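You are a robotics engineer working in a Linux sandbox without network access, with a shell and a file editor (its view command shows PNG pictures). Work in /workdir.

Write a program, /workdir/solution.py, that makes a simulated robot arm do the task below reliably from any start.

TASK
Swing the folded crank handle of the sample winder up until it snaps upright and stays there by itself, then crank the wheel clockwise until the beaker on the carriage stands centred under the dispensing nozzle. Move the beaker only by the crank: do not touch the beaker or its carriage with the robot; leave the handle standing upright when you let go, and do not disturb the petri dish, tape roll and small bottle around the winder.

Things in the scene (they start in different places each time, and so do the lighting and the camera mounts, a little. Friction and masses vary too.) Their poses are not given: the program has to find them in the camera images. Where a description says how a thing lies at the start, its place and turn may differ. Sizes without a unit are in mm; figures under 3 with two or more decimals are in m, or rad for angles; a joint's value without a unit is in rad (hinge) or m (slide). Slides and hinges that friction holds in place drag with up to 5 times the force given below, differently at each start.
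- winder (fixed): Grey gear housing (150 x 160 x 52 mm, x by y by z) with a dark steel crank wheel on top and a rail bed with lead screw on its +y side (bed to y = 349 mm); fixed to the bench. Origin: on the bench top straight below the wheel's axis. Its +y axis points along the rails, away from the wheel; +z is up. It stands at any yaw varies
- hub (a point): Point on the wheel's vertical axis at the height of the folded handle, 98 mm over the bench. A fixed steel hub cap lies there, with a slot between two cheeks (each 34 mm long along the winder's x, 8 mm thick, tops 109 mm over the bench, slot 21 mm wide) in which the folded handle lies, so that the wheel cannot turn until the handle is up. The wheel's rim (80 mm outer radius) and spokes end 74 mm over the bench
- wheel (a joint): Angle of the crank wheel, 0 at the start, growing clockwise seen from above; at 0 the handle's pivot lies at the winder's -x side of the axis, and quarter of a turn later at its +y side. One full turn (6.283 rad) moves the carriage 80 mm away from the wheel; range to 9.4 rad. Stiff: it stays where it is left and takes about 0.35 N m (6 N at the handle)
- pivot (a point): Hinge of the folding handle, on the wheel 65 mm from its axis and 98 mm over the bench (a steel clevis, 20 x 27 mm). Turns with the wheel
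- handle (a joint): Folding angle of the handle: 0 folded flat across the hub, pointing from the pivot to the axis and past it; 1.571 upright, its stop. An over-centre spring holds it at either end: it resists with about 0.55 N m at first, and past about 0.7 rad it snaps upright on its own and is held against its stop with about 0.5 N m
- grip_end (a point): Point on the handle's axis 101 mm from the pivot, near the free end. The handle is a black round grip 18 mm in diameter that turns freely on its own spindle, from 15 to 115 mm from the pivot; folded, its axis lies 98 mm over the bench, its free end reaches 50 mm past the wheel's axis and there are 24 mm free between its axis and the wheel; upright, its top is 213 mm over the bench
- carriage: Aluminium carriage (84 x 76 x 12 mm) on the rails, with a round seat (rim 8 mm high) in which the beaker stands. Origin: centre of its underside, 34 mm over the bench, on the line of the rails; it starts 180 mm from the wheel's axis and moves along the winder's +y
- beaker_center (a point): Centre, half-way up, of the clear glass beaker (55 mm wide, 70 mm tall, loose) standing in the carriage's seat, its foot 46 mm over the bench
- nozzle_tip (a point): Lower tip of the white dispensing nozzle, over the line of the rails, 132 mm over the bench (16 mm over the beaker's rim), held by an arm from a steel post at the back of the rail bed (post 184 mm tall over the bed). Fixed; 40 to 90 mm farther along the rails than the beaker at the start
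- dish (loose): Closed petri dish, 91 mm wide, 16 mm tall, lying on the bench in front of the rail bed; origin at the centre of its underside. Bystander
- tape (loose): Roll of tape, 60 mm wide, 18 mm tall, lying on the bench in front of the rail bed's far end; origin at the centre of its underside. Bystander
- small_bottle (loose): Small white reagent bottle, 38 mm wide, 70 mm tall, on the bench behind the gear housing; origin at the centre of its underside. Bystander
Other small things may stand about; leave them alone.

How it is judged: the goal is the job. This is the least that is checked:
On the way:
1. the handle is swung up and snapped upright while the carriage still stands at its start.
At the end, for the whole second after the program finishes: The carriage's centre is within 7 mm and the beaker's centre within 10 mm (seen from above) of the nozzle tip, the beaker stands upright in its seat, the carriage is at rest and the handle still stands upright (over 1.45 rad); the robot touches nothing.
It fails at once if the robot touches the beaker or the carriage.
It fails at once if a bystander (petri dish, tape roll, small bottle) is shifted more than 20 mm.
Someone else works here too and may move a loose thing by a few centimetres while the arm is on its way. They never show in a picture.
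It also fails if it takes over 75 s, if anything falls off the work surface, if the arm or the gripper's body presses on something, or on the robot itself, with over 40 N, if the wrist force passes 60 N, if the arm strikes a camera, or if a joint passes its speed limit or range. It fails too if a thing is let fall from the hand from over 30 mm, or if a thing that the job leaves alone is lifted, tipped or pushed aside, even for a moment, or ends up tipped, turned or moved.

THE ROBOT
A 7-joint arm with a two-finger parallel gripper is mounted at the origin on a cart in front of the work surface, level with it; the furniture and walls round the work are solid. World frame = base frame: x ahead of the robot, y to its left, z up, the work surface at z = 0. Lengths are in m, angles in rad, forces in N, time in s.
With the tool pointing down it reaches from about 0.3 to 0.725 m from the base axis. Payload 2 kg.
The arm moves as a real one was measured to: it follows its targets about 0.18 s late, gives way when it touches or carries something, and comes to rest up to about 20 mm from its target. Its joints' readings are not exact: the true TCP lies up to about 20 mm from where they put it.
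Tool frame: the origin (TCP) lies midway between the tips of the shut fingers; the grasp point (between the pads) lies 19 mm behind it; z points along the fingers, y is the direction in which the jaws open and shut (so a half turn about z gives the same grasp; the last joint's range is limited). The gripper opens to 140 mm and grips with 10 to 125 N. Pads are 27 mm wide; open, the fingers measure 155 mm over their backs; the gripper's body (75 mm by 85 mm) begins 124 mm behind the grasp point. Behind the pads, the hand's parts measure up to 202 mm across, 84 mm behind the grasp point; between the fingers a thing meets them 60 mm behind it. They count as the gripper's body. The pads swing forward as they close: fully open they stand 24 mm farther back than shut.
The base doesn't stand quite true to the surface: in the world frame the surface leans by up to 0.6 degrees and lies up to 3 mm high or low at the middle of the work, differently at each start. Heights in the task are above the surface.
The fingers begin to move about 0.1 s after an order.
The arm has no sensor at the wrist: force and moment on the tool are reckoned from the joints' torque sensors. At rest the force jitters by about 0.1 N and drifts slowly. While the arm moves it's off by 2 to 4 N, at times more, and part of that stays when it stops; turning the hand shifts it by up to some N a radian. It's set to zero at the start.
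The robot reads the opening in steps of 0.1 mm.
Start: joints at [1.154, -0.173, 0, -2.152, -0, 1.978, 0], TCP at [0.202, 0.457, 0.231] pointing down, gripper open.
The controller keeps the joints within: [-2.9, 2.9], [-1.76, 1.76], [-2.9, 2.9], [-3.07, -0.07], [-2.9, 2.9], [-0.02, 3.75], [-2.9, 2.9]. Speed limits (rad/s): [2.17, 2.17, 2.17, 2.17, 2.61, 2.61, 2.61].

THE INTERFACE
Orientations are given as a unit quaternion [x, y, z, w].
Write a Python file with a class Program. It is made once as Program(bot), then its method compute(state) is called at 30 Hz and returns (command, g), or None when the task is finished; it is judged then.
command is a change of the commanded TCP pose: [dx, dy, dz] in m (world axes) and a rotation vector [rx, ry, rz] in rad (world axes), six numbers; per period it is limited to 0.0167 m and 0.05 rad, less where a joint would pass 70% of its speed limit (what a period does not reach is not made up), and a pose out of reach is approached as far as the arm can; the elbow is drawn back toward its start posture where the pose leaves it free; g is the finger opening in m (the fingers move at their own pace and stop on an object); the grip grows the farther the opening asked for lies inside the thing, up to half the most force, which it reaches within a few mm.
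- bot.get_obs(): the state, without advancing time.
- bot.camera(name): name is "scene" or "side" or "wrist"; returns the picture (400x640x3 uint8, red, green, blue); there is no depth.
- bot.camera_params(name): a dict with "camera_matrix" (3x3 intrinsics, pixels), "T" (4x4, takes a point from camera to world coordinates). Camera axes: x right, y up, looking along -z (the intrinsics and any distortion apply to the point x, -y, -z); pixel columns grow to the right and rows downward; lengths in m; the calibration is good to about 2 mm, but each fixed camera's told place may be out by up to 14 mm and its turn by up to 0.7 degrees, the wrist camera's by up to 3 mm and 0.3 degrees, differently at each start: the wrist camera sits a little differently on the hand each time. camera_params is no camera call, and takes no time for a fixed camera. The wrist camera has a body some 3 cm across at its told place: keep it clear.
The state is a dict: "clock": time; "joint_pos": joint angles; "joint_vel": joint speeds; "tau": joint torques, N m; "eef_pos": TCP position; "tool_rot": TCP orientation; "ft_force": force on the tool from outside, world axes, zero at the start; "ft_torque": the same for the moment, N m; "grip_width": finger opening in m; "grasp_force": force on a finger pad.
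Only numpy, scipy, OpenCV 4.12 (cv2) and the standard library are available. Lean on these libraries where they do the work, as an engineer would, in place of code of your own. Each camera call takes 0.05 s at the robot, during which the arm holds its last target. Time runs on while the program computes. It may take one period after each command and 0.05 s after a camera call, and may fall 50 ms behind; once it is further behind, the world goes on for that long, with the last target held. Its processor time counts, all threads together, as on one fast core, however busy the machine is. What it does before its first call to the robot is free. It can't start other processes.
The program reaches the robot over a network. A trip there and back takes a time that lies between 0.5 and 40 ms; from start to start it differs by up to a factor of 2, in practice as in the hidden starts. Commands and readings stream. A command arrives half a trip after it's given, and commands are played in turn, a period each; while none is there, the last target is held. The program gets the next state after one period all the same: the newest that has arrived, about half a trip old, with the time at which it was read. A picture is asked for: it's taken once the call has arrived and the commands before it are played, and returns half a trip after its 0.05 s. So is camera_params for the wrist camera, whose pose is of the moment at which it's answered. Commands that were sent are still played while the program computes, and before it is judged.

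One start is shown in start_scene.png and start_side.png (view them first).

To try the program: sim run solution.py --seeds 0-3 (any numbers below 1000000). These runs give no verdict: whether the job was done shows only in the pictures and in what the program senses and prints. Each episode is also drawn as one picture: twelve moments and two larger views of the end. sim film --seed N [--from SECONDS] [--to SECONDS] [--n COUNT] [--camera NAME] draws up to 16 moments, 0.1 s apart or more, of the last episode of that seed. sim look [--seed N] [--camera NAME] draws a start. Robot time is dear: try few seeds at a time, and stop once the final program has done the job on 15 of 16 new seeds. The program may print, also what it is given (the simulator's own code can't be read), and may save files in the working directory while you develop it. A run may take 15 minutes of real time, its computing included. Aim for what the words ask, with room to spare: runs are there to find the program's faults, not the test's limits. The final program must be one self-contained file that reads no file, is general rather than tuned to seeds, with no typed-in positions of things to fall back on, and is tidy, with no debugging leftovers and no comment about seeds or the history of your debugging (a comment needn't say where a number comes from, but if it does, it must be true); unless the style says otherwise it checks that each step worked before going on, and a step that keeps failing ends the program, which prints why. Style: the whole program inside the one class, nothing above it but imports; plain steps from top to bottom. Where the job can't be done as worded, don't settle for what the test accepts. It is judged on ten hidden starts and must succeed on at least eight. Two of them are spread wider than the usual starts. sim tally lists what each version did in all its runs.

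```bash
cd /workdir; ls -la; sim --help; nproc; python3 -V
```

View /workdir/start_scene.png

View /workdir/start_side.png

```text
total 616
drwxr-xr-x  3 agent agent   4096 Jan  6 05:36 .
drwxr-xr-x 23 root  root    4096 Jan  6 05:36 ..
drwxr-xr-x  2 agent agent   4096 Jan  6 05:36 pics
-rw-r--r--  1 agent agent 271997 Jan  1  1970 start_scene.png
-rw-r--r--  1 agent agent 340232 Jan  1  1970 start_side.png
usage: sim [-h] {run,look,film,tally} ...

positional arguments:
  {run,look,film,tally}

options:
  -h, --help            show this help message and exit
4
Python 3.13.15
```

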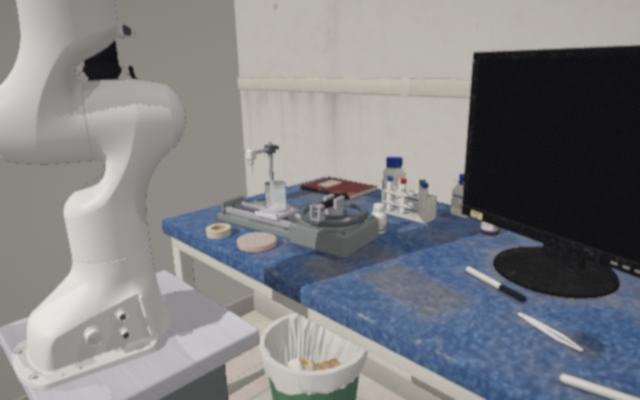

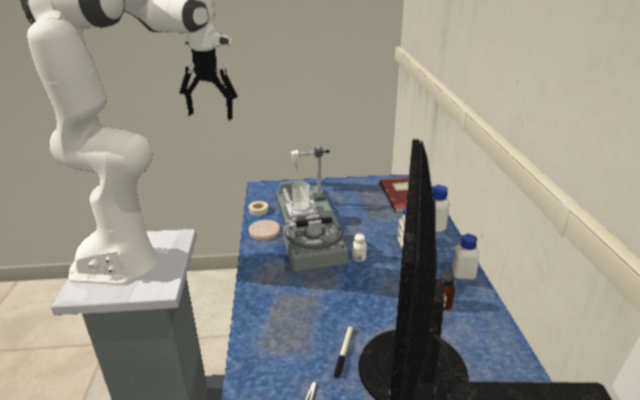

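```bash
cd /workdir; for c in run look film tally; do sim $c --help; done; ls pics; python3 -c "import cv2,scipy,numpy;print(cv2.__version__,scipy.__version__,numpy.__version__)"; pip list 2>/dev/null
```

```text
usage: sim run [-h] [--seeds SEEDS] [--film] program

positional arguments:
  program

options:
  -h, --help     show this help message and exit
  --seeds SEEDS
  --film
usage: sim look [-h] [--seed SEED] [--camera CAMERA]

options:
  -h, --help       show this help message and exit
  --seed SEED
  --camera CAMERA
usage: sim film [-h] [--seed SEED] [--from START] [--to STOP] [--n N]
                [--camera CAMERA]

options:
  -h, --help       show this help message and exit
  --seed SEED
  --from START
  --to STOP
  --n N
  --camera CAMERA
usage: sim tally [-h] [program]

positional arguments:
  program

options:
  -h, --help  show this help message and exit
4.12.0 1.16.1 2.3.5
```

```bash
cd /workdir; for s in 1 2 3; do sim look --seed $s; done; sim look --seed 1 --camera wrist; ls pics
```

```text
picture: /workdir/pics/look_1.png
picture: /workdir/pics/look_2.png
picture: /workdir/pics/look_3.png
picture: /workdir/pics/look_4.png
look_1.png
look_2.png
look_3.png
look_4.png
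```

View /workdir/pics/look_1.png

View /workdir/pics/look_2.png

View /workdir/pics/look_3.png

View /workdir/pics/look_4.png

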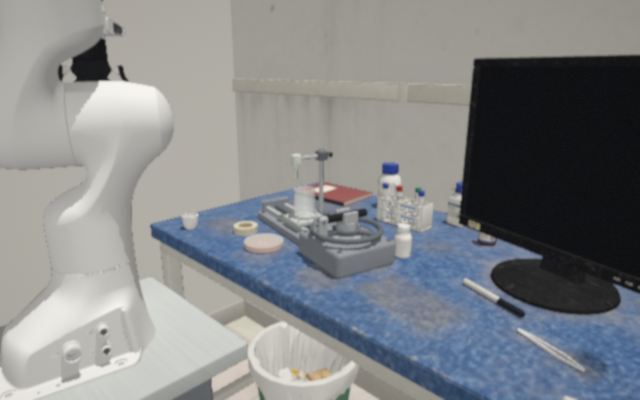

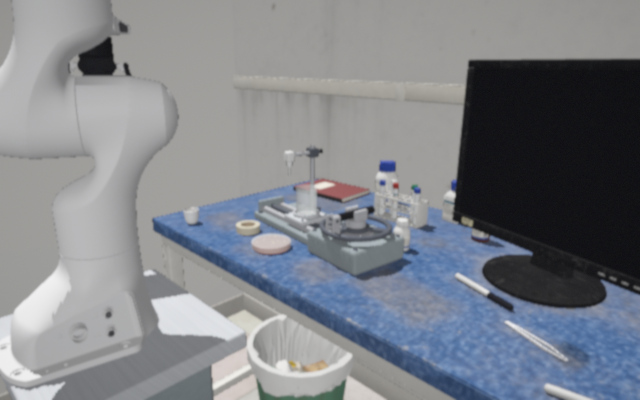

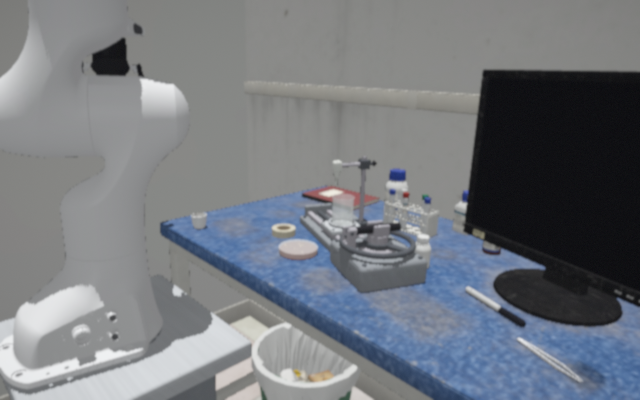

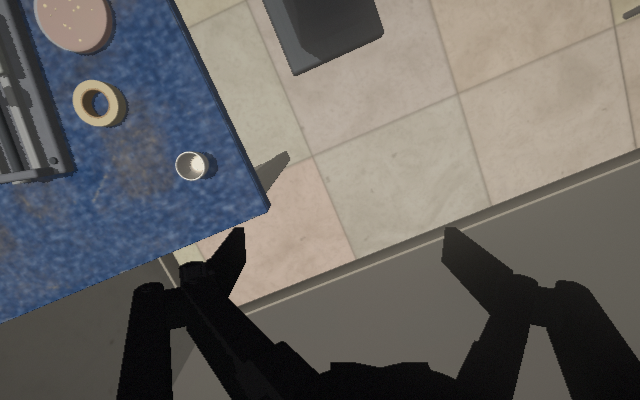

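```bash
cd /workdir; mkdir -p dev data; cat > dev/e0.py <<'E'
import numpy as np, cv2, pickle
from scipy.spatial.transform import Rotation as R
np.set_printoptions(precision=4,suppress=True)
class Program:
    def __init__(s,bot):
        s.bot=bot; s.g=s.run()
    def compute(s,st):
        s.st=st
        return next(s.g,None)
    def run(s):
        print(s.st)
        for c in ['scene','side','wrist']:
            p=s.bot.camera_params(c); print(c,p)
        T=np.array(p['T']); Rt=R.from_quat(s.st['tool_rot']).as_matrix()
        print(Rt); print(Rt.T@T[:3,:3], Rt.T@(T[:3,3]-s.st['eef_pos']))
        yield np.zeros(6),0.14
E
sim run dev/e0.py --seeds 1
```

```text
seed 1: ran (1.37 s)
  peaks (forces smoothed over 0.04 s; joint_speed as a share of its limit): {'wrist_N': 0.04, 'joint_speed': 0.0}
  printed:
    {'clock': 0.0, 'joint_pos': array([ 1.154 , -0.1686,  0.    , -2.1512,  0.    ,  1.9785, -0.    ]), 'joint_vel': array([-0.0031, -0.0002,  0.0036,  0.0028,  0.002 ,  0.0025,  0.0018]), 'tau': array([ -0.2021, -26.2172,  -0.4288,  24.2191,   0.6512,   2.6279,
            -0.0277]), 'eef_pos': array([0.2023, 0.457 , 0.229 ]), 'tool_rot': array([ 0.8381,  0.5455, -0.0017,  0.0011]), 'ft_force': array([0., 0., 0.]), 'ft_torque': array([ 0.0021, -0.0047,  0.0014]), 'grasp_force': 0.0, 'grip_width': 0.139932}
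    scene {'camera_matrix': array([[448.1867,   0.    , 311.4732],
           [  0.    , 448.1867, 196.9167],
           [  0.    ,   0.    ,   1.    ]]), 'T': array([[ 0.7108,  0.2033, -0.6734, -0.1918],
           [-0.7034,  0.191 , -0.6847, -0.655 ],
           [-0.0106,  0.9603,  0.2788,  0.4013],
           [ 0.    ,  0.    ,  0.    ,  1.    ]])}
    side {'camera_matrix': array([[470.3151,   0.    , 317.4363],
           [  0.    , 470.3151, 200.9769],
           [  0.    ,   0.    ,   1.    ]]), 'T': array([[ 0.9954,  0.0669, -0.0681,  0.4284],
           [-0.0932,  0.5255, -0.8457, -1.0495],
           [-0.0208,  0.8482,  0.5293,  0.7774],
           [ 0.    ,  0.    ,  0.    ,  1.    ]])}
    wrist {'camera_matrix': array([[301.6388,   0.    , 315.7027],
           [  0.    , 301.6388, 198.5982],
           [  0.    ,   0.    ,   1.    ]]), 'T': array([[-0.9143, -0.3926, -0.0997,  0.1889],
           [ 0.4051, -0.8867, -0.2227,  0.3723],
           [-0.0009, -0.244 ,  0.9698,  0.4523],
           [ 0.    ,  0.    ,  0.    ,  1.    ]])}
    [[ 0.4048  0.9144 -0.0017]
     [ 0.9144 -0.4048 -0.0038]
     [-0.0041 -0.     -1.    ]]
    [[ 0.0003 -0.9688 -0.248 ]
     [-1.     -0.     -0.001 ]
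     [ 0.0009  0.248  -0.9688]] [-0.0838  0.0221 -0.223 ]
seed 1 drawn, picture: /workdir/pics/film_1_1.png
1 run
```

```bash
cd /workdir; cat > dev/e1.py <<'E'
import numpy as np, cv2, pickle, time, os
from scipy.spatial.transform import Rotation as R
np.set_printoptions(precision=4,suppress=True)
def down(yaw,tilt=0): return R.from_euler('z',yaw)*R.from_euler('y',tilt)*R.from_euler('x',np.pi)
class Program:
    def __init__(s,bot):
        s.bot=bot; s.g=s.run(); s.log=[]; s.shots=[]
    def compute(s,st):
        s.st=st
        return next(s.g,None)
    def move(s,p,r,v=0.25,hold=25):
        p=np.array(p);p0=s.p.copy(); r0=s.r; rv=(r*r0.inv()).as_rotvec()
        n=int(30*max(np.linalg.norm(p-p0)/v,np.linalg.norm(rv)/0.8,0.3)*1.5)
        for i in range(1,n+hold+1):
            u=min(i/n,1);u=u*u*(3-2*u)
            pn=p0+u*(p-p0); rn=R.from_rotvec(u*rv)*r0
            c=np.r_[pn-s.p,(rn*s.r.inv()).as_rotvec()]; s.p=pn;s.r=rn
            s.log.append((dict(s.st),pn,rn.as_quat()))
            yield c,0.14
        print(round(s.st['clock'],2),s.st['eef_pos']-p,(R.from_quat(s.st['tool_rot'])*r.inv()).as_rotvec(),s.st['ft_force'],s.st['joint_pos'])
    def shot(s,c='wrist'):
        im=s.bot.camera(c);p=s.bot.camera_params(c)
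        s.shots.append((c,im,p,dict(s.st)))
        if c=='wrist':
            T=np.array(p['T']); Rt=R.from_quat(s.st['tool_rot']).as_matrix()
            print('  cam',Rt.T@(T[:3,3]-s.st['eef_pos']))
    def run(s):
        s.p=np.array(s.st['eef_pos']); s.r=R.from_quat(s.st['tool_rot'])
        s.shot('scene');s.shot('side')
        yield from s.move([0.28,0.40,0.34],down(0.8),hold=0)
        for p,y in [([0.5,0.17,0.34],0),([0.52,0.05,0.26],0),([0.5,0.30,0.28],0),([0.42,0.28,0.28],0),([0.5,0.15,0.28],1.0)]:
            yield from s.move(p,down(y)); s.shot()
        k=len(os.listdir('/workdir/data'))
        pickle.dump((s.shots,s.log),open(f'/workdir/data/e1_{int(s.shots[0][2]["camera_matrix"][0][0]*1000)}.pk','wb'))
E
sim run dev/e1.py --seeds 1; ls data
```

```text
seed 1: ran (13.65 s)
  peaks (forces smoothed over 0.04 s; joint_speed as a share of its limit): {'wrist_N': 1.74, 'joint_speed': 0.39}
  printed:
    1.02 [-0.0113  0.0141 -0.0228] [0.0185 0.0032 0.0788] [-0.0617 -0.752   1.131 ] [ 1.0601 -0.2303 -0.0659 -1.9934 -0.0018  1.7769  0.1174]
    3.75 [ 0.0027 -0.0026 -0.0039] [-0.0049 -0.0206  0.0198] [-2.4455  2.2695 -0.653 ] [ 0.5641 -0.124  -0.2198 -1.8301 -0.0388  1.7267  0.3316]
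      cam [-0.0839  0.0221 -0.223 ]
    5.56 [-0.0027 -0.0021  0.0004] [-0.0131  0.0133 -0.0131] [-1.8151  1.0881  1.8713] [ 0.3248 -0.1158 -0.2149 -2.007  -0.0378  1.8789  0.1363]
      cam [-0.0839  0.0222 -0.2231]
    8.01 [ 0.0031 -0.0012 -0.0042] [ 0.0022 -0.0215  0.019 ] [-2.7667 -0.315   1.016 ] [ 0.4732  0.0494  0.0694 -1.7832 -0.013   1.8521  0.5269]
      cam [-0.0837  0.0223 -0.223 ]
    9.43 [ 0.005  -0.0023 -0.0004] [-0.0162 -0.0049  0.0189] [-2.2886  0.9119  0.5188] [ 0.5207 -0.1654  0.0637 -2.0174 -0.006   1.8477  0.5663]
      cam [-0.0837  0.0222 -0.223 ]
    12.23 [-0.0085  0.0014 -0.003 ] [ 0.0096  0.0117 -0.0164] [ 0.5676 -0.0267 -0.5736] [ 0.4313 -0.1415 -0.132  -1.9963 -0.0061  1.8477 -0.6813]
      cam [-0.0839  0.0221 -0.223 ]
seed 1 drawn, picture: /workdir/pics/film_2_1.png
1 run
e1_448186.pk
```

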